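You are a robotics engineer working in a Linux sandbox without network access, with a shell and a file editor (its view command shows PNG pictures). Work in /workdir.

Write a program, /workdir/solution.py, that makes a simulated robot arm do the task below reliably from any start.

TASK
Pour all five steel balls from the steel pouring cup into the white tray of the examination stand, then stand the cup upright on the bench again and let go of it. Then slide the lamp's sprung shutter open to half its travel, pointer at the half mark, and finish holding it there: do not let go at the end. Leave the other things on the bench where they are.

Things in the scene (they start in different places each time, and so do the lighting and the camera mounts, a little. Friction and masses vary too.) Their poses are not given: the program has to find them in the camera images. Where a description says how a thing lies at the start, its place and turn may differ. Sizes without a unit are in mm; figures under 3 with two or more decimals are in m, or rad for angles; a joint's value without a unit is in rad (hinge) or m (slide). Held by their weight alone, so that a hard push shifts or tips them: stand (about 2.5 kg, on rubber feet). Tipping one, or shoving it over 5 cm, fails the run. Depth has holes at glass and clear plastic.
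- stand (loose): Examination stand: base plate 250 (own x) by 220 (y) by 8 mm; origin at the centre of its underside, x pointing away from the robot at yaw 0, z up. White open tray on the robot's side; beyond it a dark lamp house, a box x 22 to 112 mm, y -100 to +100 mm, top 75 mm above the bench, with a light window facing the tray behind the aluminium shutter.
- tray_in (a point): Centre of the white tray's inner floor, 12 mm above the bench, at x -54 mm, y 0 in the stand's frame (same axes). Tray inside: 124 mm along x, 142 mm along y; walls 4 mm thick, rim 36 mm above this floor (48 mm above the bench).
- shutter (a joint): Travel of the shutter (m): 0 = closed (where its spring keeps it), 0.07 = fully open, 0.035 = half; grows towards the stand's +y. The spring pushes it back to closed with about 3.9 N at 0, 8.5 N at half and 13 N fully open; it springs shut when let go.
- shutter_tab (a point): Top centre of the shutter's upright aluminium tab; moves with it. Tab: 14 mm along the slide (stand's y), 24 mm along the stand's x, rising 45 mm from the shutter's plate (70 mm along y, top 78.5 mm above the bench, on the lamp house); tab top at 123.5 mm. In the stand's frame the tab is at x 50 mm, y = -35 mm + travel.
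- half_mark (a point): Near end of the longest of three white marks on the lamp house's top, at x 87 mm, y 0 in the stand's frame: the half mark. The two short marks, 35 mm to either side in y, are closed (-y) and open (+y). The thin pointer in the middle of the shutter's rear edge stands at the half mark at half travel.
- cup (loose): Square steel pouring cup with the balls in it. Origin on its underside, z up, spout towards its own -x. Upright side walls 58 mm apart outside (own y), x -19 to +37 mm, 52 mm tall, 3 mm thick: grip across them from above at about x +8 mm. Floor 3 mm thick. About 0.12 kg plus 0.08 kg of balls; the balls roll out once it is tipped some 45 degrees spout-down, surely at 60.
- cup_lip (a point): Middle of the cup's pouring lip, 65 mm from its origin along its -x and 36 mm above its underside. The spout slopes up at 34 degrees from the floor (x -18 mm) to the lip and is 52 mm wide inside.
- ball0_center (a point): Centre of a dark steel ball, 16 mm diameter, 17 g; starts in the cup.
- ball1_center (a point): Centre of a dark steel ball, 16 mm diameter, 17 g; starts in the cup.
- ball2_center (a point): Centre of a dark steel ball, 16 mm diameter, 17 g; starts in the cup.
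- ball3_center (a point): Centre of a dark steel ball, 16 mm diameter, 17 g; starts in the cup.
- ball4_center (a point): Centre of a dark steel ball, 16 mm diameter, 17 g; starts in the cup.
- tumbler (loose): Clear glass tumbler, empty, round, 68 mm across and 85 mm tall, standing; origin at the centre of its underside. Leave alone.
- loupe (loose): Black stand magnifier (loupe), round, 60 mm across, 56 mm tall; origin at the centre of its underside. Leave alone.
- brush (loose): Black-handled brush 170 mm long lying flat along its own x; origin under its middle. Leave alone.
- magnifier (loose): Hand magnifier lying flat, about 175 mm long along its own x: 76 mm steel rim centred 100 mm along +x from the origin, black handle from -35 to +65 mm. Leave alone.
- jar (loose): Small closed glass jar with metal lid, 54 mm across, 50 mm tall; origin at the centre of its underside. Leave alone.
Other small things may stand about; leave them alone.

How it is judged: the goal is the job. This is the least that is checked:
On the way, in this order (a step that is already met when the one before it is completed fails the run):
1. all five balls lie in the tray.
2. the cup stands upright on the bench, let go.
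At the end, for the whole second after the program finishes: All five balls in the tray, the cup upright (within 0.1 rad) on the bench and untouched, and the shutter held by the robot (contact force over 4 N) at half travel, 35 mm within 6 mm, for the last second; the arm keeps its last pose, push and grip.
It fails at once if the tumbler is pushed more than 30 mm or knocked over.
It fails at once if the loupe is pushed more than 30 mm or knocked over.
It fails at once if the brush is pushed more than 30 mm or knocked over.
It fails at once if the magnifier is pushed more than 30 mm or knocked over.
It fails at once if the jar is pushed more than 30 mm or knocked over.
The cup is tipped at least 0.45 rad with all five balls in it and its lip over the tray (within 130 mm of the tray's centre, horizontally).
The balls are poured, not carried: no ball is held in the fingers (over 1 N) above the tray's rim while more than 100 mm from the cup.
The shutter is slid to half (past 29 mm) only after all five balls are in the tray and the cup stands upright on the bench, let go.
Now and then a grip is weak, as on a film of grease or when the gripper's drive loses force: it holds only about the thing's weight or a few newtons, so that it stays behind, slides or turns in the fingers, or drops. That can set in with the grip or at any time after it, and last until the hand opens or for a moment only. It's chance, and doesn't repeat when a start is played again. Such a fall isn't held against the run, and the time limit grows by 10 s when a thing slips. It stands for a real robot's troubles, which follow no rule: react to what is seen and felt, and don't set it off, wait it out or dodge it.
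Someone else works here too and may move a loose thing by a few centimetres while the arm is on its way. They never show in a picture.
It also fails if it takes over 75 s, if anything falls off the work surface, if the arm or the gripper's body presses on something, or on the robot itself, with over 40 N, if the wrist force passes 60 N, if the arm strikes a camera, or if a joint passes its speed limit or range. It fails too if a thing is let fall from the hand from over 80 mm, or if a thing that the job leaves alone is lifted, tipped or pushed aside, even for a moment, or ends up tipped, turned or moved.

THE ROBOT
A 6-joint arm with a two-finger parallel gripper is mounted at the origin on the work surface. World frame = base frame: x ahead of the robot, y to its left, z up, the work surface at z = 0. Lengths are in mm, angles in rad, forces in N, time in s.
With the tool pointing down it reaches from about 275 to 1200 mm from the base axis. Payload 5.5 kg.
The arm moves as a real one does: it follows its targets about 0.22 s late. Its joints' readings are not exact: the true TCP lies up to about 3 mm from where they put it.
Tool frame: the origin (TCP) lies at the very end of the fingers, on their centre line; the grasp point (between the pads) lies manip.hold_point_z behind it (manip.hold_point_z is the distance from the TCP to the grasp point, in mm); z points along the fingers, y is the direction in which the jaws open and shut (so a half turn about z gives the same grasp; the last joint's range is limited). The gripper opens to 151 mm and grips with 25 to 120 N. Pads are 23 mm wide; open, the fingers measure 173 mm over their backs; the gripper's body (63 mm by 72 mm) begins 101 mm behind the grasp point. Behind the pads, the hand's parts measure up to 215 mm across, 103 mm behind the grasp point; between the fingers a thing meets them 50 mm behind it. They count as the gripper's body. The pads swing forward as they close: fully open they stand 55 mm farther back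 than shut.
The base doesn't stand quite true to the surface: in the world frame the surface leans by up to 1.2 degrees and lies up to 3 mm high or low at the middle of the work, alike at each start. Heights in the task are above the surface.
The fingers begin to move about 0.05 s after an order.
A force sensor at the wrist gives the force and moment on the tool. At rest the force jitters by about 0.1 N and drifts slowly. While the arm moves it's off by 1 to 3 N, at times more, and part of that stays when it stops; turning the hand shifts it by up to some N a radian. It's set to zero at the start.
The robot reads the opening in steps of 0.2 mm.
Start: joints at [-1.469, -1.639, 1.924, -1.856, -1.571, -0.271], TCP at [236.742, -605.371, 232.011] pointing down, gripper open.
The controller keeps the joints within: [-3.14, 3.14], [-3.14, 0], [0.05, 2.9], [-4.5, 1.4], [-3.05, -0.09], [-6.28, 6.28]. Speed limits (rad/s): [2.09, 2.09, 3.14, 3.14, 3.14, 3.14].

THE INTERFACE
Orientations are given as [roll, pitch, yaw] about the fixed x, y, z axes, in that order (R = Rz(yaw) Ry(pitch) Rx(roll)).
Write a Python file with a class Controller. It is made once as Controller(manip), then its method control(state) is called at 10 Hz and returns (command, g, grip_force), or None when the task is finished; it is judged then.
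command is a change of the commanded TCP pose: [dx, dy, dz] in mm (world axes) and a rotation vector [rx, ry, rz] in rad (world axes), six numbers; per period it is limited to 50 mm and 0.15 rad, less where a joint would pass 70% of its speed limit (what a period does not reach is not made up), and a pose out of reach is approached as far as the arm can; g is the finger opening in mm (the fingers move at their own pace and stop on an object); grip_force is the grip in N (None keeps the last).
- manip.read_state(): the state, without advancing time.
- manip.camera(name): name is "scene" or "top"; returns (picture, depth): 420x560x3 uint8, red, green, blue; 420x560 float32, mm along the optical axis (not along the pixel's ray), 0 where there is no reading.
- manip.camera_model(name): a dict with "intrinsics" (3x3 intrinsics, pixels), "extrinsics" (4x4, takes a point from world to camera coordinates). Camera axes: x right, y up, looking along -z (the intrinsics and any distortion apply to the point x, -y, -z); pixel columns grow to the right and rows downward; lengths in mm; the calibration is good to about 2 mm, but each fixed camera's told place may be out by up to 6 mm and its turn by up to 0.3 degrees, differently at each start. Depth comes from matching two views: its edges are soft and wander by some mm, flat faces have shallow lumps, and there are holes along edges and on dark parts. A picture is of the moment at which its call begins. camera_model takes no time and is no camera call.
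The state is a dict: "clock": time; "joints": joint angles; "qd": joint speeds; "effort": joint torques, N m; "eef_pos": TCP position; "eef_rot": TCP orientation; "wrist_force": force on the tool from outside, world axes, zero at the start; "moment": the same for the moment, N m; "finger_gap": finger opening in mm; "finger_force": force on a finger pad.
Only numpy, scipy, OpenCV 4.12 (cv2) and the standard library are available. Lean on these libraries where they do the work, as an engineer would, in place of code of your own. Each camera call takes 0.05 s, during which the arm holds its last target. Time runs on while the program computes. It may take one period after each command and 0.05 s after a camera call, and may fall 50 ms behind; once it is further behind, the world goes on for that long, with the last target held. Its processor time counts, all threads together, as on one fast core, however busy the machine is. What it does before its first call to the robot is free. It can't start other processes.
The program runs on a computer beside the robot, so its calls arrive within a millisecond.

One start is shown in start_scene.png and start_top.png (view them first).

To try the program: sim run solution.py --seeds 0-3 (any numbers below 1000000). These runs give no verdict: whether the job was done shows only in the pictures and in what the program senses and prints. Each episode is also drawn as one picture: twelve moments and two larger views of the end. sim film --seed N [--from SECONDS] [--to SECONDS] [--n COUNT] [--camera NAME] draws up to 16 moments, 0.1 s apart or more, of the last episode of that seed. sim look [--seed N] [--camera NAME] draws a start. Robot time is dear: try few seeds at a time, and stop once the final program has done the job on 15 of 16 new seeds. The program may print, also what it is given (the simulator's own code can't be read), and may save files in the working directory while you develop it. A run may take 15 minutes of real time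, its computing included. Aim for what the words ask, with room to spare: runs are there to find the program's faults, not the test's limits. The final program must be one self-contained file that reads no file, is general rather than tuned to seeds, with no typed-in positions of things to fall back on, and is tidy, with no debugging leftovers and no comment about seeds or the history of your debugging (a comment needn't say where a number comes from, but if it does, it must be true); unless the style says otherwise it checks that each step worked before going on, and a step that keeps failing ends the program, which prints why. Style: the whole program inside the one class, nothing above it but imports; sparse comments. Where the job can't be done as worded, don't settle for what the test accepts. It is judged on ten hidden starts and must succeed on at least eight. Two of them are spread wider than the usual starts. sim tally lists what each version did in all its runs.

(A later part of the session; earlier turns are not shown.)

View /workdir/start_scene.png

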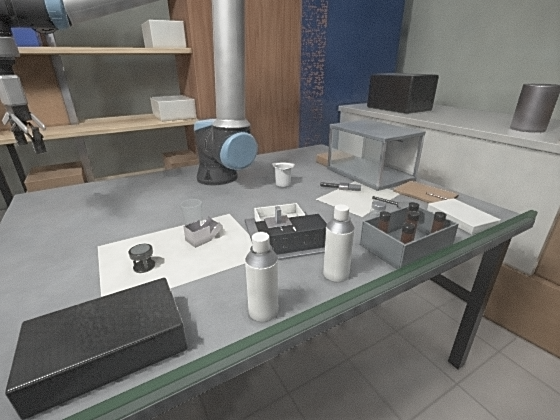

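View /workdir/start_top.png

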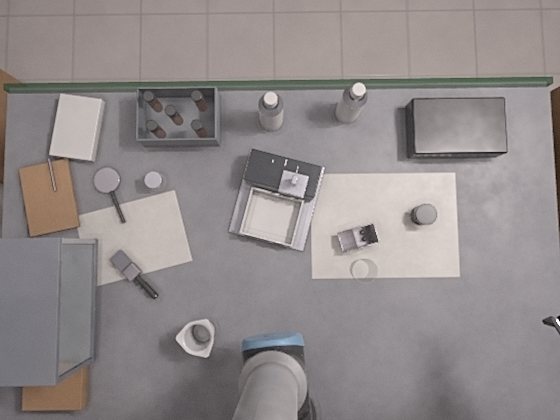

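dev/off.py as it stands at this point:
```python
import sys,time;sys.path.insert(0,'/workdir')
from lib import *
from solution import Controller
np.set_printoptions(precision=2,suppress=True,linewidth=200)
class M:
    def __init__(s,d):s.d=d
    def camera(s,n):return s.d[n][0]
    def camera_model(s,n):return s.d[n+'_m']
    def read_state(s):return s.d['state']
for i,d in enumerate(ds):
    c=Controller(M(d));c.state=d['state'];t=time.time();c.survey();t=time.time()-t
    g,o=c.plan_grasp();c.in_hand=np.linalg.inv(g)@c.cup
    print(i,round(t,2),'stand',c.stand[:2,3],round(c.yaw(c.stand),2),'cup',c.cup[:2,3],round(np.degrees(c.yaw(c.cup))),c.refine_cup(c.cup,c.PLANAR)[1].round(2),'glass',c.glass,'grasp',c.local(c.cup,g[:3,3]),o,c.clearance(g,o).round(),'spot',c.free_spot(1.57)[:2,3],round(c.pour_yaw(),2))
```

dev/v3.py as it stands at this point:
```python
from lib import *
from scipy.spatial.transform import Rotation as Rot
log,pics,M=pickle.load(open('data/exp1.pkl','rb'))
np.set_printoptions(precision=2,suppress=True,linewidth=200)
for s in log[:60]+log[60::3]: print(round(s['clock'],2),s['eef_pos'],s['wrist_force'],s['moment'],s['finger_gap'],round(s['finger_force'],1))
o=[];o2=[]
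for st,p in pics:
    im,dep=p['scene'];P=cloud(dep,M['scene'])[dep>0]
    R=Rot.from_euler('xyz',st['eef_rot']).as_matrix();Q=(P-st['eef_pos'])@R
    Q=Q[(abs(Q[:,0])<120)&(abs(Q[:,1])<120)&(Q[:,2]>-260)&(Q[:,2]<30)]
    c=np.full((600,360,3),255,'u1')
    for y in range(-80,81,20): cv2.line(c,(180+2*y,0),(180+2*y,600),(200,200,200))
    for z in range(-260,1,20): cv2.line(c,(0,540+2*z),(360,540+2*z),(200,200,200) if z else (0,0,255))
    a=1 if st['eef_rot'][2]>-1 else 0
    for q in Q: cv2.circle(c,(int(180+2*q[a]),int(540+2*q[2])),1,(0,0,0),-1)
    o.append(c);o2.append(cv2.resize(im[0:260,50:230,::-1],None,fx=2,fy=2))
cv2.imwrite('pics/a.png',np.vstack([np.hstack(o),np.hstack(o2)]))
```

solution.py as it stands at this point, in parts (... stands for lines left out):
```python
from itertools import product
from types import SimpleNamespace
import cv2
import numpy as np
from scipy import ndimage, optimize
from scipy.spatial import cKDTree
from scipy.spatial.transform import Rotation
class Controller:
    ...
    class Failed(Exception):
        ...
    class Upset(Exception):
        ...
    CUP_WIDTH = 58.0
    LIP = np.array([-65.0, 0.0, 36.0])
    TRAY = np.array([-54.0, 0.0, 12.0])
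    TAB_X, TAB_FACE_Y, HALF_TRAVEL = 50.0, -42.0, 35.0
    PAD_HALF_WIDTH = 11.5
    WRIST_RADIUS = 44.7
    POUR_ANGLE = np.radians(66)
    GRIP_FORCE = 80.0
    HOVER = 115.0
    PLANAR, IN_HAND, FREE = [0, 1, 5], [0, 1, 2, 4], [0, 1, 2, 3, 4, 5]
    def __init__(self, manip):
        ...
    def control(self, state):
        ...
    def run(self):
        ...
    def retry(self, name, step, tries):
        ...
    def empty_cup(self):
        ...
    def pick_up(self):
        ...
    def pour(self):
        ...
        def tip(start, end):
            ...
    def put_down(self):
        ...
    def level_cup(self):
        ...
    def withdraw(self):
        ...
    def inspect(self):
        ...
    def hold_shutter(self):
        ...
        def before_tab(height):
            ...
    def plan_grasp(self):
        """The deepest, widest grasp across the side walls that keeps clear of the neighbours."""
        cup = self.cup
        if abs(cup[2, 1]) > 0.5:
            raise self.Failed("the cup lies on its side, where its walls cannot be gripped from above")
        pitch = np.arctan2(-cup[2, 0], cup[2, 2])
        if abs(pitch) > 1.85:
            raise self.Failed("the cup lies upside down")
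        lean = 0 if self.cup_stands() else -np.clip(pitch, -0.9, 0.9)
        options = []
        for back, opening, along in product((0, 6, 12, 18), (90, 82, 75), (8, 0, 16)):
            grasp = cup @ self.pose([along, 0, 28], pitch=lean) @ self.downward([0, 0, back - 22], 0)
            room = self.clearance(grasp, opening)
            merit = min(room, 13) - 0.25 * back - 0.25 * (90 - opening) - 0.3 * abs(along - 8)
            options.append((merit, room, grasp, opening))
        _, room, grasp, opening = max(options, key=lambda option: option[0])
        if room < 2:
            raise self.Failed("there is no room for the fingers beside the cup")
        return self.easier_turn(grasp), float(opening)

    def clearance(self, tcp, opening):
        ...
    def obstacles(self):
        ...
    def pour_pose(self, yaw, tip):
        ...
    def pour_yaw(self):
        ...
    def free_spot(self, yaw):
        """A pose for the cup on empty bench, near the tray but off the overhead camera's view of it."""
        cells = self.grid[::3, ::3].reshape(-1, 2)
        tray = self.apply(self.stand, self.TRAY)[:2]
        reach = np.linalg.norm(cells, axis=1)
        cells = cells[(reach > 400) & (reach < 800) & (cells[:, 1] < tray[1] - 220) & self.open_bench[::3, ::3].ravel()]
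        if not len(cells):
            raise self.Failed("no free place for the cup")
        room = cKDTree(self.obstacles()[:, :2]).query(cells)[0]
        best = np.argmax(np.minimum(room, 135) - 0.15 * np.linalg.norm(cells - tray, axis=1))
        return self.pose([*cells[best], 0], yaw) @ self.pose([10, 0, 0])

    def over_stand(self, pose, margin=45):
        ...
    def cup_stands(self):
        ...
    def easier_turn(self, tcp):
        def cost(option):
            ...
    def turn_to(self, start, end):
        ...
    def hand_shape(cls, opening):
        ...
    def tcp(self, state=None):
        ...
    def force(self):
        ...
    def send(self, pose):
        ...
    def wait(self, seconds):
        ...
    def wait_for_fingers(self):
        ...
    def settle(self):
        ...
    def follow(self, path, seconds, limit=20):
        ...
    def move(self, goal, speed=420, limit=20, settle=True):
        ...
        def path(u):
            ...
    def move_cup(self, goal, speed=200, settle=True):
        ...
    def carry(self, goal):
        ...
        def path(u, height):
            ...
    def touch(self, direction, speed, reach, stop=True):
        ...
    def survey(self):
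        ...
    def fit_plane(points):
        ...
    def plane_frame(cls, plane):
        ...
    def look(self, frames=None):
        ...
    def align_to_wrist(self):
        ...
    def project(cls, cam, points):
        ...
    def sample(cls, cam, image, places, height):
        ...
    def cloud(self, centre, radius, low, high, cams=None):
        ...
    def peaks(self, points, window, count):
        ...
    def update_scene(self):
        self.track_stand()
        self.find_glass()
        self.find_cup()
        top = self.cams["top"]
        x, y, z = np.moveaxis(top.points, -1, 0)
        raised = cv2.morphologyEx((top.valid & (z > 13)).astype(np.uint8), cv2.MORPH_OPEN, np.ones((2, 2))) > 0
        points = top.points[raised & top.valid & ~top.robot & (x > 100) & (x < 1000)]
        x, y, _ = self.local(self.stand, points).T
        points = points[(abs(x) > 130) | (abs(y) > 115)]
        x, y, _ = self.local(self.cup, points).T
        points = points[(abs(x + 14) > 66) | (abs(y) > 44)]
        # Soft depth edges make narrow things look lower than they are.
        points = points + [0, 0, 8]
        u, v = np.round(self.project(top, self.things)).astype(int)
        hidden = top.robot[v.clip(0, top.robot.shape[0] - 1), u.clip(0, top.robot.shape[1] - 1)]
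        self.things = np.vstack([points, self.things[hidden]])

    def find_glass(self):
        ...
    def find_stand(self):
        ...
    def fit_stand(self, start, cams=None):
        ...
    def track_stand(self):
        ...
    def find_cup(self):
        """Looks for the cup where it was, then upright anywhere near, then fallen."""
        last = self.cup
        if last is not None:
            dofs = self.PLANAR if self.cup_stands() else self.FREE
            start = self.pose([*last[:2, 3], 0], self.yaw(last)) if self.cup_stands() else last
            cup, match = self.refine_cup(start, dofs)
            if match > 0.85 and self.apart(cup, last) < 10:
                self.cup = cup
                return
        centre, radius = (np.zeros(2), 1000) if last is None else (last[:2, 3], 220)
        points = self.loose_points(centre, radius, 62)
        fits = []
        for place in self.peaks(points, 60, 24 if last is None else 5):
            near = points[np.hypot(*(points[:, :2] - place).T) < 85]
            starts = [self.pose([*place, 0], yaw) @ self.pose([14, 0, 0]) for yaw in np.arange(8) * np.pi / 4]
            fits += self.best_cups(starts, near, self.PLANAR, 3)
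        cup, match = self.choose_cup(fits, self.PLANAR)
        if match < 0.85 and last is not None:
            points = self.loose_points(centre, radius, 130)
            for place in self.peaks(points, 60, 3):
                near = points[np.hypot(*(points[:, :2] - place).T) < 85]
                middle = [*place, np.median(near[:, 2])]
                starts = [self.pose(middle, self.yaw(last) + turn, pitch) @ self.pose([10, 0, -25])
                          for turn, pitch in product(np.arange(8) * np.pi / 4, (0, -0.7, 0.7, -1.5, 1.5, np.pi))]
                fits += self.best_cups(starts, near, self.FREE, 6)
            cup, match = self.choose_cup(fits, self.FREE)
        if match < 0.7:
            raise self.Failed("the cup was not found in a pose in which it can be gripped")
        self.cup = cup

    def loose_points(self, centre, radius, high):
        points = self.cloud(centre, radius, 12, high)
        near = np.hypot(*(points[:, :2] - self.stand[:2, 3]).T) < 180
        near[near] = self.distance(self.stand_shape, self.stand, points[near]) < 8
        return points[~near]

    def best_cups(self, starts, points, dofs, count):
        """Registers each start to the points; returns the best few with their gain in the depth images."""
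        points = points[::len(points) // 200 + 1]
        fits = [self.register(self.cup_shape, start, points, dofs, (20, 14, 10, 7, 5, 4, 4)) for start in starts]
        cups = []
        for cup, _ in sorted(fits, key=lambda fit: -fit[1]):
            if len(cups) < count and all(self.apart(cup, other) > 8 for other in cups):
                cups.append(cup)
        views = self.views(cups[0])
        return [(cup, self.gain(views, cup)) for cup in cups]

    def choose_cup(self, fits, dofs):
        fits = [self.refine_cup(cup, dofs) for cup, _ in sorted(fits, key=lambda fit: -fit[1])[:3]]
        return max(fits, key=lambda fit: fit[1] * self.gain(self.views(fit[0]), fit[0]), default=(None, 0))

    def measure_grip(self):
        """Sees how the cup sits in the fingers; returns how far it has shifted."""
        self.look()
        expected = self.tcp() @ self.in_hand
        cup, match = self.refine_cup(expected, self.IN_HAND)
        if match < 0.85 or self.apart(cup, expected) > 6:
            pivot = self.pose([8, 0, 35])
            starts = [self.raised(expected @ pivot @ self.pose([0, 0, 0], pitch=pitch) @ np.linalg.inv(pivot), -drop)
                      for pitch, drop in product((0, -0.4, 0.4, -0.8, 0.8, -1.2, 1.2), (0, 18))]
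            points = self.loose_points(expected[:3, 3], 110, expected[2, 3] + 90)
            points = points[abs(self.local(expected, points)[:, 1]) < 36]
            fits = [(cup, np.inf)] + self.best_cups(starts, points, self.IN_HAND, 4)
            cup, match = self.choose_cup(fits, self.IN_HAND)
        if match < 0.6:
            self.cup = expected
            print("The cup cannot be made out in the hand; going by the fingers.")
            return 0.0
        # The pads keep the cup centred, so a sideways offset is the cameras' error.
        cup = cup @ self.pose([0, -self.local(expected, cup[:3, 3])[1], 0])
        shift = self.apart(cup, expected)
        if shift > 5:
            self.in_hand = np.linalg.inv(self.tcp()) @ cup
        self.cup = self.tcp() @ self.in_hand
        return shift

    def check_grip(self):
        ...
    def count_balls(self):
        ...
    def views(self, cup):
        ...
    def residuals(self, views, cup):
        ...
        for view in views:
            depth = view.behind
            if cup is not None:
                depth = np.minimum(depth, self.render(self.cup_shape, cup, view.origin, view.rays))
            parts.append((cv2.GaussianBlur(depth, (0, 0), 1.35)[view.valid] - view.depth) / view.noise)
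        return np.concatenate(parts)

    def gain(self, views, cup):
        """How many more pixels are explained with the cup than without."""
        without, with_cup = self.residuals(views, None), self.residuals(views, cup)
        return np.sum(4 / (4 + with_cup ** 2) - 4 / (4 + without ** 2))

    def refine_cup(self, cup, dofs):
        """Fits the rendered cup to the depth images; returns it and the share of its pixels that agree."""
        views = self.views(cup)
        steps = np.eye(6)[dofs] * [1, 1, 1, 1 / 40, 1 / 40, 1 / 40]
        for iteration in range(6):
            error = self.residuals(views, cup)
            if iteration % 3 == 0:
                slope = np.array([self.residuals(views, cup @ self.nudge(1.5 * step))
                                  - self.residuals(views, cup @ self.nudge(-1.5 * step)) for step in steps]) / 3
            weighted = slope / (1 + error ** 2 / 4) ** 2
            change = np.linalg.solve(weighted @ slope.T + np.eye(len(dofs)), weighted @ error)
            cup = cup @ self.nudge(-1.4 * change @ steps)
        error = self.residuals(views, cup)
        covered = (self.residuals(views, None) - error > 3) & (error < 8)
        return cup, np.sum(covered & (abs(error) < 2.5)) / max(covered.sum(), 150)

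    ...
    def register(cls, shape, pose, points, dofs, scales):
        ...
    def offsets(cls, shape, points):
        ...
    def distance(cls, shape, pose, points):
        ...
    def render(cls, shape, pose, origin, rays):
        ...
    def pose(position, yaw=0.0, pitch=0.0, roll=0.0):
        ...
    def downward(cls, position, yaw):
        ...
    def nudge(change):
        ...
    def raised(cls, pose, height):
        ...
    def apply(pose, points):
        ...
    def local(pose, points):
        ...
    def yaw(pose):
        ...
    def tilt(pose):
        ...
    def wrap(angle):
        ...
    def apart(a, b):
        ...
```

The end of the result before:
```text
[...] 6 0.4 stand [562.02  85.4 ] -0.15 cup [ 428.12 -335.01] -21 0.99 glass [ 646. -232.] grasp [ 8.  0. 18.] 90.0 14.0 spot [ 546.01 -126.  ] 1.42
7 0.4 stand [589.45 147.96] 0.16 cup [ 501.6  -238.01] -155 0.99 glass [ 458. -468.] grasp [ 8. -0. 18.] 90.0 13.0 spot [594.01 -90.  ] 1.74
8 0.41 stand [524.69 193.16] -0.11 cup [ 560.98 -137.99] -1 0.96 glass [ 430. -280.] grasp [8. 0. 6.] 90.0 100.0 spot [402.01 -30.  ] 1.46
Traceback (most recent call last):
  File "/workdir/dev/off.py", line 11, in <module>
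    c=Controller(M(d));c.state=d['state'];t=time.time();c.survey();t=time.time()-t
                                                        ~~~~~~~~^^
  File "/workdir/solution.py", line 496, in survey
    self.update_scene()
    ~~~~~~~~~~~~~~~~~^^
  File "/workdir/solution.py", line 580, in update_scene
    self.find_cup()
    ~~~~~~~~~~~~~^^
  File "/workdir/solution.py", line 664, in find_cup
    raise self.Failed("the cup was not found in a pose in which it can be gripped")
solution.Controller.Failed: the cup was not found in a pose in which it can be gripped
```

```bash
cd /workdir; cat > dev/t.py <<'E'
exec(open('dev/off.py').read().split('for i,d')[0])
d=ds[9];c=Controller(M(d));c.state=d['state']
try:c.survey()
except Exception as e:print(e)
pts=c.loose_points(np.zeros(2),1000,62);print(c.peaks(pts,60,40))
t=c.cams['top'];z=t.points[...,2];v=cv2.applyColorMap(np.clip((z+10)*2.2,0,255).astype('u1'),cv2.COLORMAP_TURBO);v[~t.valid]=0
s=np.s_[170:300,300:470];cv2.imwrite('pics/a.png',cv2.resize(np.hstack([t.picture[s][...,::-1],v[s]]),None,fx=4,fy=4,interpolation=0))
print(c.refine_cup(c.pose([525,-295,0],np.radians(105)),c.PLANAR))
print(np.sort(c.cloud(np.array([530,-410.]),40,10,100,[t])[:,2])[-60::6])
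E
python3 dev/t.py
```

View /workdir/pics/a.png

```text
the cup was not found in a pose in which it can be gripped
[[ 770.  572.]
 [ 514. -332.]
 [ 650.  652.]
 [ 442.  372.]
 [ 690.  396.]
 [ 606.  628.]
 [ 546.  676.]
 [ 802.  384.]
 [ 530. -444.]
 [ 418.  756.]
 [ 778.  280.]
 [ 250.  212.]
 [ 898.  184.]
 [ 794.  184.]
 [ 906.  280.]
 [ 714. -600.]
 [ 886. -404.]
 [ 722. -384.]
 [ 494.  544.]
 [ 842.   -4.]
 [ 270.  524.]
 [ 150.  532.]
 [ 886. -184.]
 [ 842. -216.]
 [ 390.  524.]
 [ 230. -760.]
 [ 150.  120.]
 [ 618.  -44.]
 [ 210.  -60.]
 [ 386. -116.]]
(array([[  -0.22,   -0.97,    0.  ,  516.47],
       [   0.97,   -0.22,    0.  , -289.24],
       [   0.  ,    0.  ,    1.  ,    0.  ],
       [   0.  ,    0.  ,    0.  ,    1.  ]]), np.float64(0.7091254752851711))
[44.61 46.58 48.04 49.66 50.03 51.19 51.95 52.36 53.98 55.18]
```

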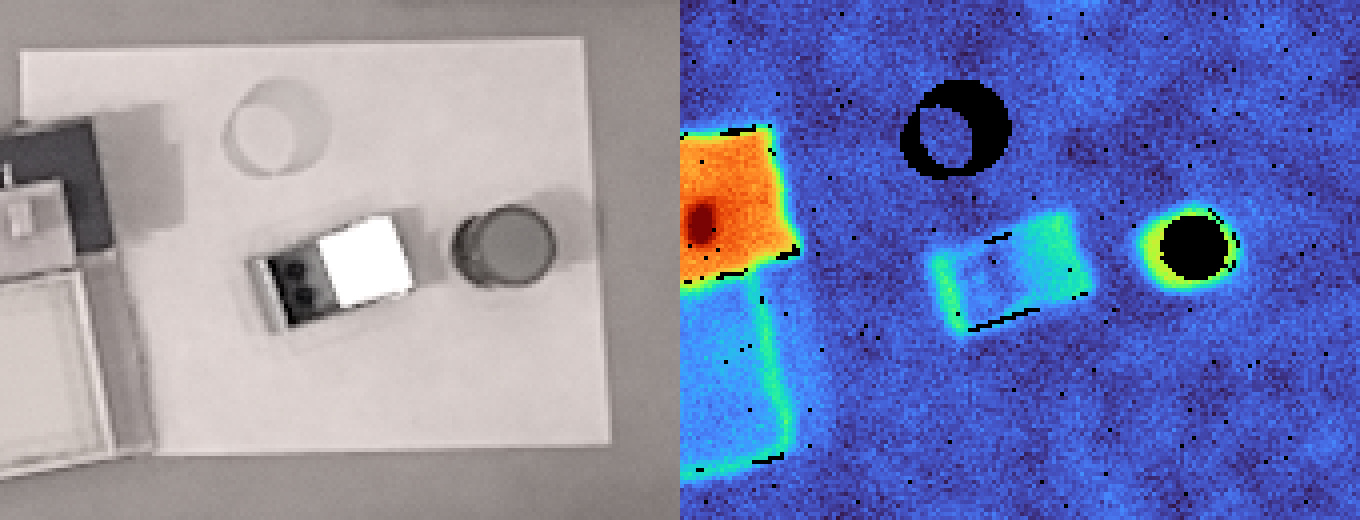

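```bash
cd /workdir; python3 - <<'E'
s=open('solution.py').read()
def rep(a,b):
    global s
    assert s.count(a)==1,(a,s.count(a)); s=s.replace(a,b)
rep('''        views = self.views(cups[0])
        return [(cup, self.gain(views, cup)) for cup in cups]
''','''        return [(cup, self.judge(self.views(cup), cup)[0]) for cup in cups]
''')
rep("returns the best few with their gain in the depth images","returns the best few with their merit in the depth images")
rep('''        return max(fits, key=lambda fit: fit[1] * self.gain(self.views(fit[0]), fit[0]), default=(None, 0))
''','''        return max(fits, key=lambda fit: self.judge(self.views(fit[0]), fit[0])[0], default=(None, 0))
''')
rep('''    def gain(self, views, cup):
        """How many more pixels are explained with the cup than without."""
        without, with_cup = self.residuals(views, None), self.residuals(views, cup)
        return np.sum(4 / (4 + with_cup ** 2) - 4 / (4 + without ** 2))
''','''    def judge(self, views, cup):
        """Returns a merit for ranking poses, and the share of the cup's unhidden pixels that agree."""
        without, error = self.residuals(views, None), self.residuals(views, cup)
        covered = (without - error > 3) & (error < 8)
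        match = np.sum(covered & (abs(error) < 2.5)) / max(covered.sum(), 150)
        explained = np.sum(4 / (4 + error ** 2) - 4 / (4 + without ** 2))
        return explained * match ** 2, match
''')
rep('''        error = self.residuals(views, cup)
        covered = (self.residuals(views, None) - error > 3) & (error < 8)
        return cup, np.sum(covered & (abs(error) < 2.5)) / max(covered.sum(), 150)
''','''        return cup, self.judge(views, cup)[1]
''')
rep("returns it and the share of its pixels that agree","returns it and how well it matches")
rep("points + [0, 0, 8]","points + [0, 0, 4]")
rep("min(room, 13)","min(room, 12)")
rep('''        cells = cells[(reach > 400) & (reach < 800) & (cells[:, 1] < tray[1] - 220) & self.open_bench[::3, ::3].ravel()]
''','''        aside = cells[:, 1] < min(tray[1] - 220, self.cams["top"].pose[1, 3] - 170)
        cells = cells[(reach > 400) & (reach < 800) & aside & self.open_bench[::3, ::3].ravel()]
''')
open('solution.py','w').write(s)
E
cat > dev/t.py <<'E'
exec(open('dev/off.py').read().split('for i,d')[0])
class C(Controller):
    def choose_cup(s,fits,dofs):
        for cup,m in sorted(fits,key=lambda f:-f[1])[:4]:
            r=s.refine_cup(cup,dofs);print('  ',cup[:2,3],round(np.degrees(s.yaw(cup))),round(m),r[0][:2,3],np.array(s.judge(s.views(r[0]),r[0])))
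        return super().choose_cup(fits,dofs)
for i,d in enumerate(ds):
  c=C(M(d));c.state=d['state'];print(i)
  try:c.survey()
  except Exception as e:print(e)
E
export OMP_NUM_THREADS=1; python3 dev/t.py;python3 dev/off.py
```

```text
0
   [ 564.6  -341.63] -6 987 [ 562.83 -340.01] [1130.43    0.99]
   [ 562.31 -346.42] -20 444 [ 562.22 -341.17] [1092.17    0.99]
   [ 563.21 -336.75] 9 365 [ 562.49 -338.81] [771.48   0.91]
   [ 851.86 -400.34] 90 291 [ 850.37 -406.58] [412.11   0.67]
1
   [ 509.77 -309.53] -63 964 [ 509.33 -309.6 ] [1016.83    0.98]
   [ 511.57 -313.  ] -66 818 [ 509.36 -309.61] [1018.03    0.98]
   [ 500.23 -290.64] 116 346 [ 499.87 -292.65] [400.65   0.75]
   [ 503.14 -298.63] 119 286 [ 501.28 -295.67] [378.21   0.74]
2
   [ 545.2  -330.94] -154 934 [ 546.68 -329.16] [996.04   0.98]
   [ 549.17 -329.93] -152 899 [ 546.82 -329.09] [995.24   0.98]
   [766.44 564.99] 171 278 [769.06 564.36] [303.27   0.67]
   [784.09 555.94] -49 233 [784.89 555.8 ] [228.55   0.64]
3
   [ 517.26 -150.72] -3 814 [ 516.81 -150.49] [812.54   0.98]
   [ 515.73 -150.52] -3 772 [ 516.71 -150.43] [809.99   0.98]
   [ 517.61 -151.18] -13 497 [ 516.88 -150.51] [809.9    0.98]
   [ 515.41 -155.54] -13 420 [ 516.52 -151.29] [755.5    0.96]
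4
   [ 519.88 -475.01] -141 996 [ 520.18 -473.98] [1035.96    0.95]
   [ 519.26 -476.32] -149 708 [ 519.99 -474.15] [1031.62    0.95]
   [785.72 553.06] -52 299 [785.74 554.19] [301.58   0.71]
   [789.06 557.04] -15 296 [792.08 556.08] [325.94   0.68]
5
   [ 506.32 -323.87] 100 790 [ 504.24 -320.22] [1093.96    0.98]
   [772.41 561.85] -80 290 [772.32 562.41] [299.75   0.7 ]
   [765.85 564.41] 167 272 [765.68 563.82] [284.42   0.65]
   [ 502.34 -306.94] 103 257 [ 503.72 -315.84] [802.25   0.92]
6
   [ 429.83 -335.39] -20 1005 [ 428.07 -335.  ] [1060.77    0.99]
   [ 428.31 -334.44] -18 1002 [ 428.12 -335.01] [1061.32    0.99]
   [ 405.97 -326.61] 157 251 [ 406.84 -326.94] [257.62   0.71]
   [767.8  566.33] -76 243 [768.26 568.12] [251.42   0.67]
7
   [ 503.27 -238.54] -153 833 [ 501.6  -238.01] [881.9    0.98]
   [ 498.84 -240.11] -157 710 [ 501.55 -237.85] [884.88   0.99]
   [766.17 558.83] 179 299 [767.54 558.32] [318.53   0.68]
   [880.99 197.7 ] 2 257 [880.61 198.51] [254.62   0.67]
8
   [ 557.48 -137.97] -3 736 [ 560.98 -137.99] [867.21   0.99]
   [ 564.34 -138.87] -2 699 [ 561.22 -138.1 ] [842.14   0.98]
   [ 565.16 -138.71] 6 484 [ 561.52 -137.8 ] [809.35   0.97]
   [ 852.51 -407.18] 90 410 [ 850.82 -409.67] [438.68   0.7 ]
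9
   [881.88 201.08] 1 263 [879.23 201.35] [276.17   0.68]
   [762.49 567.41] 175 247 [766.19 566.38] [293.45   0.67]
   [881.32 199.27] -9 207 [879.39 201.52] [277.32   0.68]
   [782.98 555.57] -53 199 [784.3  556.61] [208.93   0.65]
the cup was not found in a pose in which it can be gripped
10
   [ 612.5  -278.64] -57 1196 [ 611.71 -278.51] [1204.16    0.99]
   [ 613.65 -280.34] -58 1121 [ 611.75 -278.53] [1203.39    0.99]
   [ 604.66 -266.16] 122 388 [ 603.91 -265.16] [407.22   0.75]
   [ 599.48 -258.98] 124 341 [ 601.48 -261.42] [432.31   0.77]
11
   [ 446.35 -511.32] -150 741 [ 450.08 -507.54] [1111.82    0.99]
   [ 847.54 -407.01] 89 455 [ 846.34 -409.8 ] [478.32   0.69]
   [ 847.78 -429.04] -91 311 [ 846.41 -434.3 ] [432.63   0.66]
   [763.95 557.97] -87 257 [763.54 558.94] [255.74   0.65]
0 0.46 stand [556.56  -5.85] -0.27 cup [ 562.83 -340.01] -9 0.99 glass [ 486. -192.] grasp [ 8. -0. 18.] 90.0 16.0 spot [ 318.01 -234.  ] 1.3
1 0.4 stand [556.67 210.5 ] -0.23 cup [ 509.36 -309.61] -67 0.98 glass [ 546. -412.] grasp [ 8. -0.  6.] 90.0 12.0 spot [ 366.01 -174.  ] 1.34
2 0.4 stand [481.33  96.47] -0.24 cup [ 546.68 -329.16] -154 0.98 glass [ 506. -432.] grasp [ 8. -0. 18.] 90.0 12.0 spot [ 606.01 -162.  ] 1.33
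3 0.45 stand [513.39  40.51] 0.25 cup [ 516.81 -150.49] -3 0.98 glass [ 490. -376.] grasp [ 8. -0.  6.] 90.0 24.0 spot [ 342.01 -198.  ] 1.82
4 0.42 stand [604.19 118.43] 0.05 cup [ 520.18 -473.98] -142 0.95 glass [ 642. -300.] grasp [ 8.  0. 18.] 90.0 15.0 spot [ 522.01 -162.  ] 1.62
5 0.41 stand [474.16  18.97] -0.08 cup [ 504.24 -320.22] 102 0.98 glass [ 646. -480.] grasp [8. 0. 6.] 90.0 36.0 spot [ 294.01 -270.  ] 1.49
6 0.42 stand [562.02  85.4 ] -0.15 cup [ 428.12 -335.01] -21 0.99 glass [ 646. -232.] grasp [ 8.  0. 12.] 90.0 12.0 spot [ 582.01 -378.  ] 1.42
7 0.41 stand [589.45 147.96] 0.16 cup [ 501.55 -237.85] -155 0.99 glass [ 458. -468.] grasp [ 8.  0. 12.] 90.0 11.0 spot [ 558.01 -150.  ] 1.74
8 0.42 stand [524.69 193.16] -0.11 cup [ 560.98 -137.99] -1 0.96 glass [ 430. -280.] grasp [8. 0. 6.] 90.0 100.0 spot [ 558.01 -150.  ] 1.46
Traceback (most recent call last):
  File "/workdir/dev/off.py", line 11, in <module>
    c=Controller(M(d));c.state=d['state'];t=time.time();c.survey();t=time.time()-t
                                                        ~~~~~~~~^^
  File "/workdir/solution.py", line 497, in survey
    self.update_scene()
    ~~~~~~~~~~~~~~~~~^^
  File "/workdir/solution.py", line 581, in update_scene
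    self.find_cup()
    ~~~~~~~~~~~~~^^
  File "/workdir/solution.py", line 665, in find_cup
    raise self.Failed("the cup was not found in a pose in which it can be gripped")
solution.Controller.Failed: the cup was not found in a pose in which it can be gripped
```

```bash
cd /workdir; python3 - <<'E'
s=open('solution.py').read()
a=s.index("        centre, radius = (np.zeros(2), 1000)");b=s.index("    def loose_points")
s=s[:a]+'''        centre, radius = (np.zeros(2), 1000) if last is None else (last[:2, 3], 220)
        turns = np.arange(8) * np.pi / 4
        searches = [(self.PLANAR, 62, [(0, 0)], [0]),
                    (self.PLANAR, 62, list(product((-18, 18), repeat=2)), [0])]
        if last is not None:
            searches.append((self.FREE, 130, [(0, 0), (-22, 0), (22, 0)], [0, -0.6, 0.6, -1.5, 1.5]))
        best, best_match = None, 0.8
        for dofs, high, shifts, pitches in searches:
            points, fits = self.loose_points(centre, radius, high), []
            for place in self.peaks(points, 70, 20 if last is None else 4):
                near = points[np.hypot(*(points[:, :2] - place).T) < 95]
                middle = [*place, 25 if dofs == self.PLANAR else np.median(near[:, 2])]
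                starts = [self.pose(middle, turn) @ self.pose([*shift, 0], pitch=pitch) @ self.pose([14, 0, -25])
                          for turn, shift, pitch in product(turns, shifts, pitches)]
                fits += self.best_cups(starts, near, dofs, 4 if len(starts) < 50 else 12)
            cup, match = self.choose_cup(fits, dofs)
            if match > best_match:
                best, best_match = cup, match
            if best_match > 0.92:
                break
        if best is None:
            raise self.Failed("the cup was not found in a pose in which it can be gripped")
        self.cup = best

'''+s[b:]
s=s.replace("(20, 14, 10, 7, 5, 4, 4))","(20, 15, 12, 10, 8, 6, 5, 4, 4))").replace("match > 0.85 and","match > 0.9 and").replace("if match < 0.85 or","if match < 0.9 or")
open('solution.py','w').write(s)
E
cat > dev/t.py <<'E'
exec(open('dev/off.py').read().split('for i,d')[0])
rng=np.random.default_rng(0)
for i,d in enumerate(ds):
  c=Controller(M(d));c.state=d['state'];t=time.time();c.survey();ref=c.cup;o=[round(time.time()-t,2)]
  full={n:k.valid.copy() for n,k in c.cams.items()}
  for off in(None,'top','top','scene','scene'):
    for n,k in c.cams.items(): k.valid=full[n]&(n!=off)
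    c.cup=ref@c.pose([*rng.uniform(-40,40,2),0],rng.uniform(-.4,.4));t=time.time()
    try:c.find_cup();o.append((round(float(c.apart(c.cup,ref)),1),round(time.time()-t,1)))
    except c.Failed:o.append('F')
  print(i,ref[:2,3],o)
E
export OMP_NUM_THREADS=1; python3 dev/t.py; python3 dev/off.py | tail -3
```

```text
0 [ 562.77 -339.98] [0.48, (0.0, 0.1), (0.1, 0.0), (0.1, 0.0), (1.2, 0.1), (1.2, 0.1)]
1 [ 509.4  -309.59] [0.41, (0.0, 0.1), (1.7, 0.0), (1.7, 0.0), (4.9, 0.1), (4.9, 0.1)]
2 [ 546.71 -329.08] [0.4, (0.0, 0.1), (1.2, 0.0), (1.2, 0.1), (6.8, 0.0), (1.3, 0.1)]
3 [ 516.7  -150.51] [0.46, (0.0, 0.1), (0.5, 0.0), (0.5, 0.0), (3.8, 0.0), (3.8, 0.0)]
4 [ 520.22 -473.93] [0.43, (0.0, 0.1), (0.9, 0.1), (0.9, 0.1), (3.0, 0.1), (3.0, 0.1)]
5 [ 504.44 -320.15] [0.44, (0.0, 0.1), (1.2, 0.0), (1.2, 0.0), (1.8, 0.0), (1.8, 0.0)]
6 [ 428.16 -335.02] [0.44, (0.0, 0.1), (0.9, 0.1), (0.9, 0.1), (1.1, 0.0), (1.1, 0.0)]
7 [ 501.57 -237.87] [0.44, (0.0, 0.1), (1.3, 0.0), (1.3, 0.0), (3.5, 0.1), (3.5, 0.1)]
8 [ 561.13 -138.09] [0.46, (0.0, 0.0), (3.1, 0.0), (3.1, 0.0), (2.5, 0.0), (2.5, 0.0)]
9 [ 504.47 -289.29] [0.51, (0.0, 0.1), (0.7, 0.0), (0.7, 0.0), (0.6, 0.0), (0.6, 0.0)]
10 [ 611.75 -278.51] [0.44, (0.0, 0.1), (0.9, 0.1), (0.9, 0.1), (1.9, 0.1), (1.9, 0.1)]
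11 [ 450.1 -507.6] [0.49, (0.0, 0.0), (1.2, 0.0), (1.2, 0.0), (1.2, 0.0), (1.2, 0.0)]
9 0.48 stand [491.55 -48.38] 0.16 cup [ 504.47 -289.29] 107 0.98 glass [ 610. -260.] grasp [ 8.  0. 24.] 90.0 8.0 spot [ 402.01 -306.  ] 1.73
10 0.43 stand [560.22  64.5 ] -0.2 cup [ 611.75 -278.51] -58 0.99 glass [ 522. -392.] grasp [ 8. -0.  6.] 90.0 27.0 spot [ 594.01 -186.  ] 1.37
11 0.49 stand [427.84 173.11] -0.25 cup [ 450.1 -507.6] -152 0.99 glass [ 410. -268.] grasp [ 8. -0. 24.] 90.0 13.0 spot [ 246.01 -306.  ] 1.32
```

```bash
cd /workdir; python3 - <<'E'
s=open('solution.py').read()
a=s.index("        points = top.points[raised &");b=s.index("        # Soft depth edges")
s=s[:a]+'''        corners = self.apply(self.cup, np.array(list(product((-74, 46), (-38, 38), (0, 52))), float))
        outline = cv2.convexHull(np.round(np.transpose(self.project(top, corners))).astype(np.int32))
        cup = cv2.fillConvexPoly(np.zeros(z.shape, np.uint8), outline, 1) > 0
        points = top.points[raised & top.valid & ~top.robot & ~cup & (x > 100) & (x < 1000)]
        x, y, _ = self.local(self.stand, points).T
        points = points[(abs(x) > 130) | (abs(y) > 115)]
'''+s[b:]
open('solution.py','w').write(s)
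E
export OMP_NUM_THREADS=1; python3 dev/off.py | cut -d' ' -f1,15-
cat > dev/wrap.txt <<'E'


import pickle as _pk, glob as _gl
_Base = Controller
class Controller(_Base):
    def __init__(s, m):
        np.set_printoptions(precision=1, suppress=True, linewidth=200)
        super().__init__(m); s.id=len(_gl.glob('/workdir/data/run*.pkl')); s.L=dict(st=[],looks=[]); s.dump(); print('run',s.id)
    def dump(s):
        _pk.dump(s.L,open('/workdir/data/run%03d.pkl'%s.id,'wb'))
    def p(s,*a): print('%.1f'%s.manip.read_state()['clock'],*a)
    def control(s, st):
        s.L['st'].append(st)
        r=super().control(st)
        if r is None: s.look(); s.dump()
        return r
    def look(s, frames=None):
        super().look(frames)
        s.L['looks'].append(dict(state=s.state,bench=s.bench,stand=s.stand,cup=s.cup,in_hand=s.in_hand,glass=s.glass,things=s.things,
            cams={n:(c.picture,c.depth,c.pose.copy(),c.k) for n,c in s.cams.items()}))
    def align_to_wrist(s):
        a=s.cams['top'].pose[:3,3].copy(); super().align_to_wrist(); s.p('align',s.cams['top'].pose[:2,3]-a[:2])
    def find_cup(s):
        a=s.cup; super().find_cup(); s.p('cup',s.cup[:3,3],round(np.degrees(s.yaw(s.cup))),'tilt',round(np.degrees(s.tilt(s.cup))),'m %.2f'%s.judge(s.views(s.cup),s.cup)[1],'d',a is not None and round(s.apart(a,s.cup),1),'glass',s.glass,'stand',s.stand[:2,3])
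    def plan_grasp(s):
        g,o=super().plan_grasp(); s.gi=(s.local(s.cup,g[:3,3]),o,round(s.clearance(g,o))); return g,o
    def pick_up(s):
        yield from super().pick_up(); s.p('grasped',*s.gi,s.state['finger_gap'],s.state['finger_force'],s.force())
    def refine_cup(s,c,d):
        s.rc=super().refine_cup(c,d); return s.rc
    def measure_grip(s):
        ih=s.in_hand; r=super().measure_grip(); e=np.linalg.inv(s.tcp()@ih)@s.rc[0]
        s.p('grip shift %.1f'%r,e[:3,3],'pitch %.1f m %.2f z %.0f ff %.0f'%(np.degrees(np.arctan2(-e[2,0],e[2,2])),s.rc[1],s.cup[2,3],s.state['finger_force'])); return r
    def touch(s,d,*a,**k):
        p0=s.tcp()[:3,3]; r=yield from super().touch(d,*a,**k); s.p('touch',None if r is None else round((r-p0)@d,1),s.force()); return r
    def hold_shutter(s):
        yield from super().hold_shutter(); s.p('held',s.force()@s.stand[:3,:3])
E
cat > dev/go.sh <<'E'
cd /workdir; cat solution.py dev/wrap.txt $2 > dev/traced.py; sim run dev/traced.py --seeds $1
E
bash dev/go.sh 3
```

```text
0 [ 486. -192.] grasp [ 8. -0.  6.] 90.0 16.0 spot [ 318.01 -234.  ] 1.3
1 glass [ 546. -412.] grasp [8. 0. 6.] 90.0 12.0 spot [ 366.01 -174.  ] 1.34
2 [ 506. -432.] grasp [ 8. -0.  6.] 90.0 17.0 spot [ 606.01 -162.  ] 1.33
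3 glass [ 490. -376.] grasp [ 8. -0.  6.] 90.0 24.0 spot [ 342.01 -198.  ] 1.82
4 642. -300.] grasp [ 8. -0.  6.] 90.0 100.0 spot [ 522.01 -162.  ] 1.62
5 [ 646. -480.] grasp [8. 0. 6.] 90.0 36.0 spot [ 294.01 -270.  ] 1.49
6 glass [ 646. -232.] grasp [ 8. -0.  6.] 90.0 22.0 spot [ 282.01 -282.  ] 1.42
7 458. -468.] grasp [8. 0. 6.] 90.0 13.0 spot [ 534.01 -150.  ] 1.74
8 430. -280.] grasp [ 8. -0.  6.] 90.0 100.0 spot [ 558.01 -150.  ] 1.46
9 610. -260.] grasp [ 8.  0. 24.] 90.0 8.0 spot [ 402.01 -306.  ] 1.73
10 glass [ 522. -392.] grasp [ 8. -0.  6.] 90.0 27.0 spot [ 594.01 -186.  ] 1.37
11 410. -268.] grasp [ 8. -0.  6.] 90.0 100.0 spot [ 246.01 -306.  ] 1.32
seed 3: ran (67.63 s, 0.73 s of it while the program computed)
  peaks (forces smoothed over 0.04 s; joint_speed as a share of its limit): {'wrist_N': 10.75, 'joint_speed': 0.45}; upsets: ['stand was moved 25 mm at 9.5 s']
  printed:
    run 0
    0.6 cup [ 520.2 -474.4    0. ] -142 tilt 0 m 0.94 d False glass [ 642. -300.] stand [604.2 118.6]
    2.9 align [ 0.8 -2.2]
    3.0 cup [ 520.9 -476.3    0. ] -142 tilt 0 m 0.97 d 0.4 glass [ 642. -304.] stand [605.1 116.5]
    4.1 cup [ 520.6 -477.3    0. ] -141 tilt 0 m 0.95 d 1.2 glass [ 642. -304.] stand [605. 117.]
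    5.9 grasped [8. 0. 6.] 90.0 34 56.448 85.94872744114443 [-0.1 -0.1  5.8]
    6.7 grip shift 0.5 [-0.2  1.1 -0.4] pitch 0.1 m 0.96 z 17 ff 85
    11.6 grip shift 9.6 [-9.2 -0.5 -3.3] pitch 1.0 m 0.88 z 102 ff 85
    25.3 grip shift 5.2 [4.5 1.7 2.6] pitch -0.3 m 0.91 z 96 ff 86
    27.7 grip shift 4.9 [-4.6  0.3 -2.1] pitch 1.4 m 0.89 z 68 ff 86
    31.7 grip shift 1.9 [-18.4   1.8   0.3] pitch 28.9 m 0.52 z 26 ff 86
    33.7 touch 3.2 [-1.5  0.7  6.4]
    35.5 cup [ 532.  -165.4    0. ] 93 tilt 0 m 0.98 d 3.9 glass [ 646. -304.] stand [592.6 137.6]
    37.3 align [2.2 2.9]
    41.2 touch 14.8 [-0.2 -4.7 -0.3]
    46.6 s, opening the shutter: the arm did not reach its target
    48.1 align [ 0.4 -0.7]
    52.0 touch 14.7 [-0.3 -4.5 -0.3]
    57.1 s, opening the shutter: the arm did not reach its target
    59.4 align [0.4 0.8]
    63.8 touch 13.4 [-0.2 -4.5 -0.3]
    66.2 held [-3.4 -8.8  2.2]
    Done: five balls in the tray, cup standing, shutter held at half travel.
seed 3 drawn, picture: /workdir/pics/film_15_3.png
1 run
```

View /workdir/pics/film_15_3.png

```bash
cd /workdir; cat > dev/lg.py <<'E'
import pickle,sys,numpy as np
np.set_printoptions(precision=2,suppress=True,linewidth=200)
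L=pickle.load(open('data/run%s.pkl'%sys.argv[1],'rb'));a,b,k=map(float,sys.argv[2:5])
for s in [s for s in L['st'] if a<=s['clock']<=b][::int(k)]: print('%.1f'%s['clock'],s['eef_pos'],s['eef_rot'],s['wrist_force'],s['moment'],'%.1f %.0f'%(s['finger_gap'],s['finger_force']))
E
python3 dev/lg.py 000 11 26 5; python3 dev/lg.py 000 40.5 47 2
```

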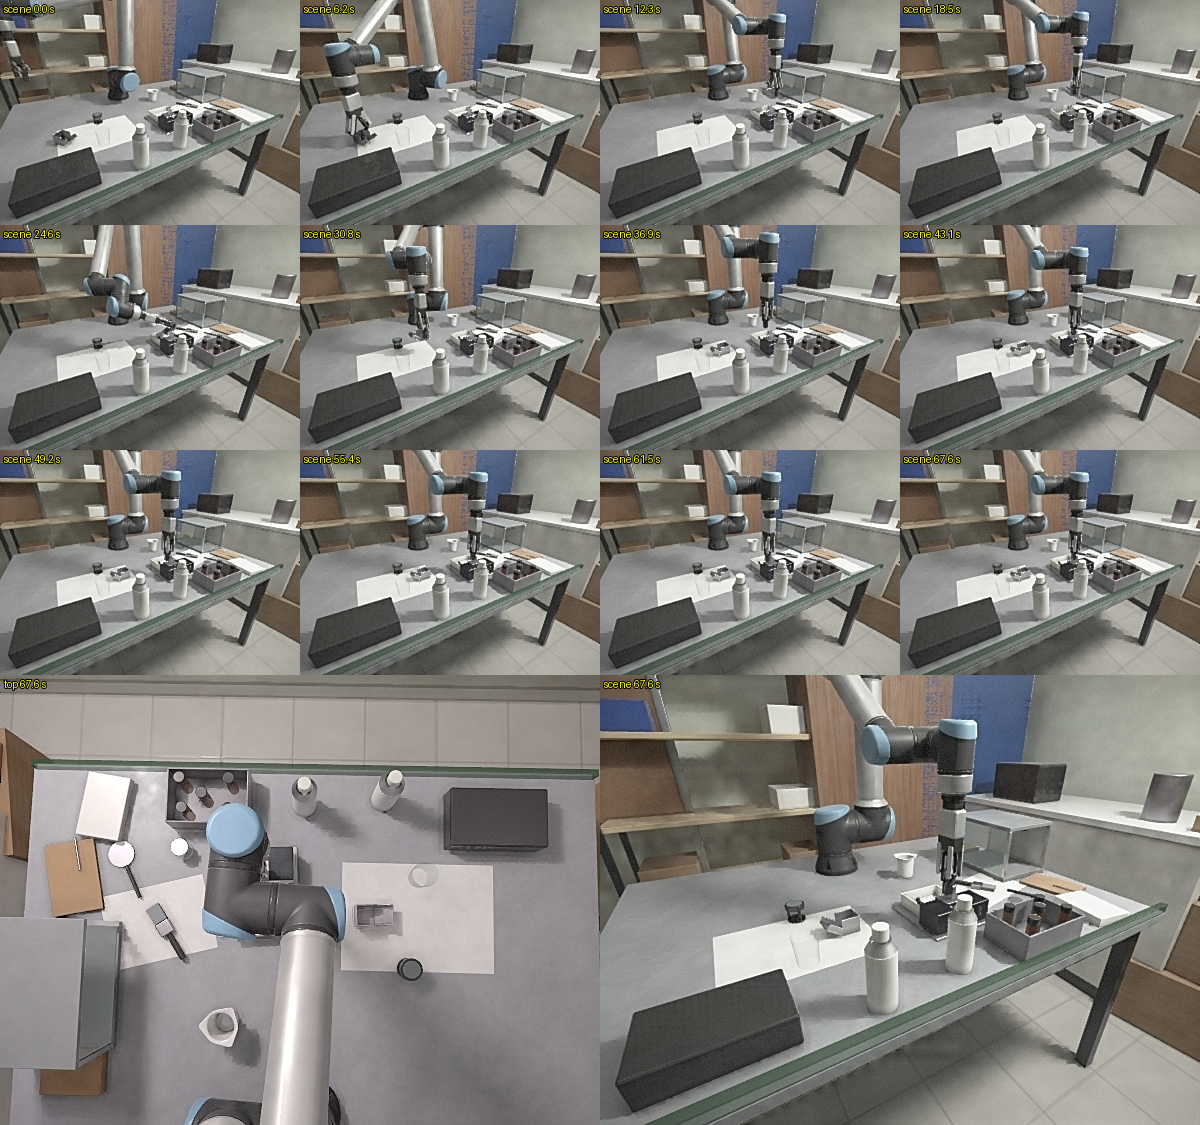

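```text
11.0 [547.1  175.97 110.85] [-3.14  0.01  1.67] [-0.59  0.23 -1.89] [0.14 0.   0.01] 56.4 85
11.5 [547.96 192.28 110.7 ] [-3.14  0.01  1.61] [-0.36 -0.19 -2.28] [0.04 0.01 0.  ] 56.4 85
12.2 [548.24 192.77 136.18] [-3.14  0.    1.61] [-0.34 -0.6  -1.45] [0.01 0.   0.  ] 56.4 85
12.7 [547.92 192.91 152.36] [-3.14 -0.    1.63] [-0.2  -0.14 -2.28] [ 0.    0.01 -0.  ] 56.4 85
13.2 [545.65 193.24 152.64] [-3.14 -0.    1.75] [-0.51 -0.62 -2.22] [-0.01  0.01  0.  ] 56.4 85
13.7 [541.36 193.24 152.66] [-3.14 -0.    2.  ] [-0.24 -0.75 -2.31] [0. 0. 0.] 56.4 85
14.2 [536.03 191.72 152.69] [-3.13 -0.01  2.35] [-0.14 -0.63 -2.47] [ 0.   -0.01  0.01] 56.4 85
14.7 [531.37 187.96 152.73] [-3.13 -0.01  2.79] [-0.34  0.1  -1.68] [ 0.03 -0.02  0.  ] 56.4 85
15.2 [529.56 182.45 152.75] [-3.14 -0.01 -2.99] [-0.98 -0.63 -2.31] [0.03 0.01 0.01] 56.4 85
15.7 [532.12 177.24 152.79] [-3.14 -0.02 -2.43] [ 0.51 -0.51 -2.11] [ 0.03 -0.01 -0.  ] 56.4 85
16.2 [538.64 175.2  152.79] [ 3.14 -0.02 -1.85] [ 0.9  -0.68 -1.22] [0.04 0.01 0.  ] 56.4 85
16.7 [546.73 178.24 152.74] [ 3.14 -0.01 -1.25] [ 0.17 -0.43 -2.2 ] [ 0.04  0.02 -0.01] 56.4 85
17.2 [553.03 186.36 152.66] [ 3.13 -0.01 -0.67] [-0.   -0.61 -2.8 ] [0.03 0.03 0.  ] 56.4 85
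17.7 [555.19 197.16 152.57] [ 3.13 -0.01 -0.11] [ 0.51  0.14 -2.16] [0.02 0.03 0.  ] 56.4 85
18.2 [552.98 207.61 152.5 ] [ 3.14 -0.    0.4 ] [ 0.41 -0.28 -2.01] [0.01 0.02 0.01] 56.4 85
18.7 [547.98 215.5  152.47] [ 3.14 -0.    0.85] [ 0.15  0.07 -2.66] [0.   0.03 0.  ] 56.4 85
19.2 [542.36 220.23 152.46] [-3.14 -0.    1.2 ] [-0.32 -0.75 -2.2 ] [0.   0.03 0.01] 56.4 85
19.7 [537.89 222.46 152.46] [-3.14 -0.    1.46] [-0.1  -0.34 -1.86] [ 0. -0. -0.] 56.4 85
20.2 [535.52 223.2  152.46] [-3.14 -0.    1.59] [-0.43 -0.21 -2.08] [-0.    0.04  0.01] 56.4 85
20.7 [535.54 223.2  135.61] [-3.14 -0.    1.61] [-1.09 -0.53 -1.58] [0.   0.02 0.  ] 56.4 85
21.2 [534.79 222.97  81.14] [-3.14 -0.01  1.61] [-0.11  0.57 -2.74] [0.04 0.02 0.  ] 56.4 85
21.7 [533.81 226.17  79.36] [-3.13 -0.21  1.61] [-0.04  0.05 -1.34] [-0.8  -0.04  0.01] 56.4 85
22.2 [534.33 225.67  83.16] [-3.13 -0.47  1.61] [-0.29 -0.73 -2.32] [-1.82 -0.09  0.01] 56.4 85
22.7 [534.74 224.41  85.39] [-3.14 -0.56  1.61] [ 0.01  0.3  -1.76] [-2.02 -0.07  0.  ] 56.4 85
23.2 [534.55 219.6   88.77] [-3.13 -0.73  1.61] [ 0.05  0.33 -1.88] [-2.57 -0.11  0.02] 56.4 85
23.7 [534.97 210.49  95.77] [-3.13 -0.95  1.6 ] [-0.04 -0.23 -1.31] [-2.97 -0.13  0.03] 56.4 86
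24.2 [535.8  201.32 106.18] [-3.13 -1.11  1.6 ] [-0.25 -0.17 -1.29] [-3.28 -0.14  0.04] 56.4 86
24.7 [536.09 198.78 108.75] [-3.13 -1.15  1.6 ] [-0.16 -0.19 -1.46] [-3.32 -0.14 -0.  ] 56.4 86
25.2 [536.09 198.74 108.82] [-3.13 -1.15  1.6 ] [-0.19  0.07 -1.52] [-3.31 -0.14  0.02] 56.4 86
25.8 [535.54 203.52  98.99] [-3.13 -1.07  1.6 ] [ 0.03 -0.85 -1.22] [-3.26 -0.15  0.  ] 56.4 86
40.5 [647.31  87.93  95.77] [-3.14  0.01  1.61] [-0.31 -0.39 -0.06] [0.03 0.01 0.  ] 0.0 0
40.7 [647.25  89.34  95.75] [-3.14  0.01  1.61] [-0.21 -0.38 -0.08] [ 0.01  0.03 -0.  ] 0.0 0
40.9 [647.19  90.75  95.75] [-3.14  0.01  1.61] [-0.17 -0.1   0.03] [0.01 0.01 0.01] 0.0 0
41.1 [647.14  92.14  95.74] [-3.14  0.01  1.61] [-0.24 -0.3   0.08] [0.01 0.02 0.01] 0.0 0
41.3 [647.11  93.13  95.75] [-3.14  0.01  1.61] [-0.27 -4.67 -0.18] [-1.63  0.09 -0.  ] -0.0 2
41.5 [647.05  94.36  95.73] [-3.14  0.01  1.61] [-0.73 -4.59 -0.25] [-1.7   0.16  0.01] -0.0 2
41.7 [646.95  96.75  95.72] [-3.14  0.01  1.61] [-0.89 -5.5  -0.2 ] [-1.84  0.23 -0.01] -0.0 2
41.9 [646.8  100.66  95.71] [-3.14  0.01  1.61] [-1.16 -6.    0.81] [-2.04  0.38 -0.  ] -0.0 3
42.1 [646.58 105.68  95.67] [-3.14  0.01  1.61] [-1.37 -6.18  1.15] [-2.3   0.59  0.03] -0.0 3
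42.3 [646.34 111.24  95.63] [-3.14  0.01  1.61] [-2.18 -6.99  1.26] [-2.58  0.77 -0.  ] -0.0 3
42.5 [646.1  116.68  95.59] [-3.14  0.01  1.61] [-2.49 -8.08  2.12] [-2.84  0.96  0.01] -0.0 4
42.7 [645.89 121.35  95.56] [-3.14  0.01  1.61] [-3.03 -8.65  2.18] [-3.06  1.11  0.02] -0.0 4
42.9 [645.74 124.66  95.53] [-3.14  0.01  1.61] [-3.43 -8.54  2.44] [-3.19  1.23  0.02] -0.0 4
43.1 [645.69 126.12  95.53] [-3.14  0.01  1.61] [-3.38 -9.05  2.44] [-3.24  1.27  0.04] -0.0 4
43.3 [645.67 126.44  95.52] [-3.14  0.01  1.61] [-3.51 -9.04  2.68] [-3.27  1.27  0.01] -0.0 4
43.5 [645.67 126.51  95.52] [-3.14  0.01  1.61] [-3.57 -8.96  2.57] [-3.27  1.28  0.03] -0.0 4
43.7 [645.66 126.51  95.52] [-3.14  0.01  1.61] [-3.51 -9.03  2.68] [-3.28  1.28  0.04] -0.0 4
43.9 [645.66 126.51  95.53] [-3.14  0.01  1.61] [-3.56 -8.97  2.65] [-3.28  1.27  0.03] -0.0 4
44.1 [645.66 126.51  95.53] [-3.14  0.01  1.61] [-3.67 -9.1   2.6 ] [-3.27  1.28  0.03] -0.0 4
44.3 [645.69 126.16  95.53] [-3.14  0.01  1.61] [-3.18 -8.1   2.53] [-2.99  1.19  0.04] -0.0 4
44.5 [645.83 122.91  95.54] [-3.14  0.01  1.61] [-2.97 -7.31  1.64] [-2.78  1.08  0.03] -0.0 4
44.7 [646.16 115.63  95.6 ] [-3.14  0.01  1.61] [-2.32 -6.73  1.32] [-2.38  0.84  0.02] -0.0 3
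44.9 [646.6  105.71  95.67] [-3.14  0.01  1.61] [-1.81 -5.29  0.38] [-1.9   0.57  0.01] -0.0 3
45.1 [647.06  95.13  95.74] [-3.14  0.01  1.61] [-0.45 -3.9  -1.19] [-1.4   0.27  0.  ] -0.0 2
45.3 [647.51  86.24  95.86] [-3.14  0.01  1.61] [ 0.06 -0.3  -0.03] [-0.01  0.02  0.  ] 0.0 0
45.5 [647.75  80.54  95.91] [-3.14  0.01  1.61] [-0.32 -0.45  0.05] [-0.02 -0.    0.01] -0.0 0
45.7 [647.79  78.77  95.92] [-3.14  0.01  1.61] [-0.26 -0.3  -0.07] [ 0.01  0.   -0.01] 0.0 0
45.9 [647.81  78.42  95.94] [-3.14  0.01  1.61] [-0.13 -0.06 -0.05] [0.02 0.01 0.  ] 0.0 0
46.1 [647.8   78.34  95.92] [-3.14  0.01  1.61] [-0.34 -0.05 -0.04] [0.01 0.01 0.01] 0.0 0
46.3 [647.81  78.34  95.93] [-3.14  0.01  1.61] [-0.22  0.03 -0.13] [0.03 0.01 0.01] 0.0 0
46.5 [647.8   78.34  95.92] [-3.14  0.01  1.61] [-0.13 -0.04 -0.1 ] [0.01 0.   0.01] 0.0 0
46.7 [647.81  78.35  95.93] [-3.14  0.01  1.61] [-0.25 -0.11 -0.1 ] [ 0.02  0.01 -0.  ] -0.0 0
46.9 [647.68  78.36  97.63] [-3.14  0.01  1.61] [-0.15 -0.32 -0.73] [ 0.02  0.01 -0.01] 0.0 0
```

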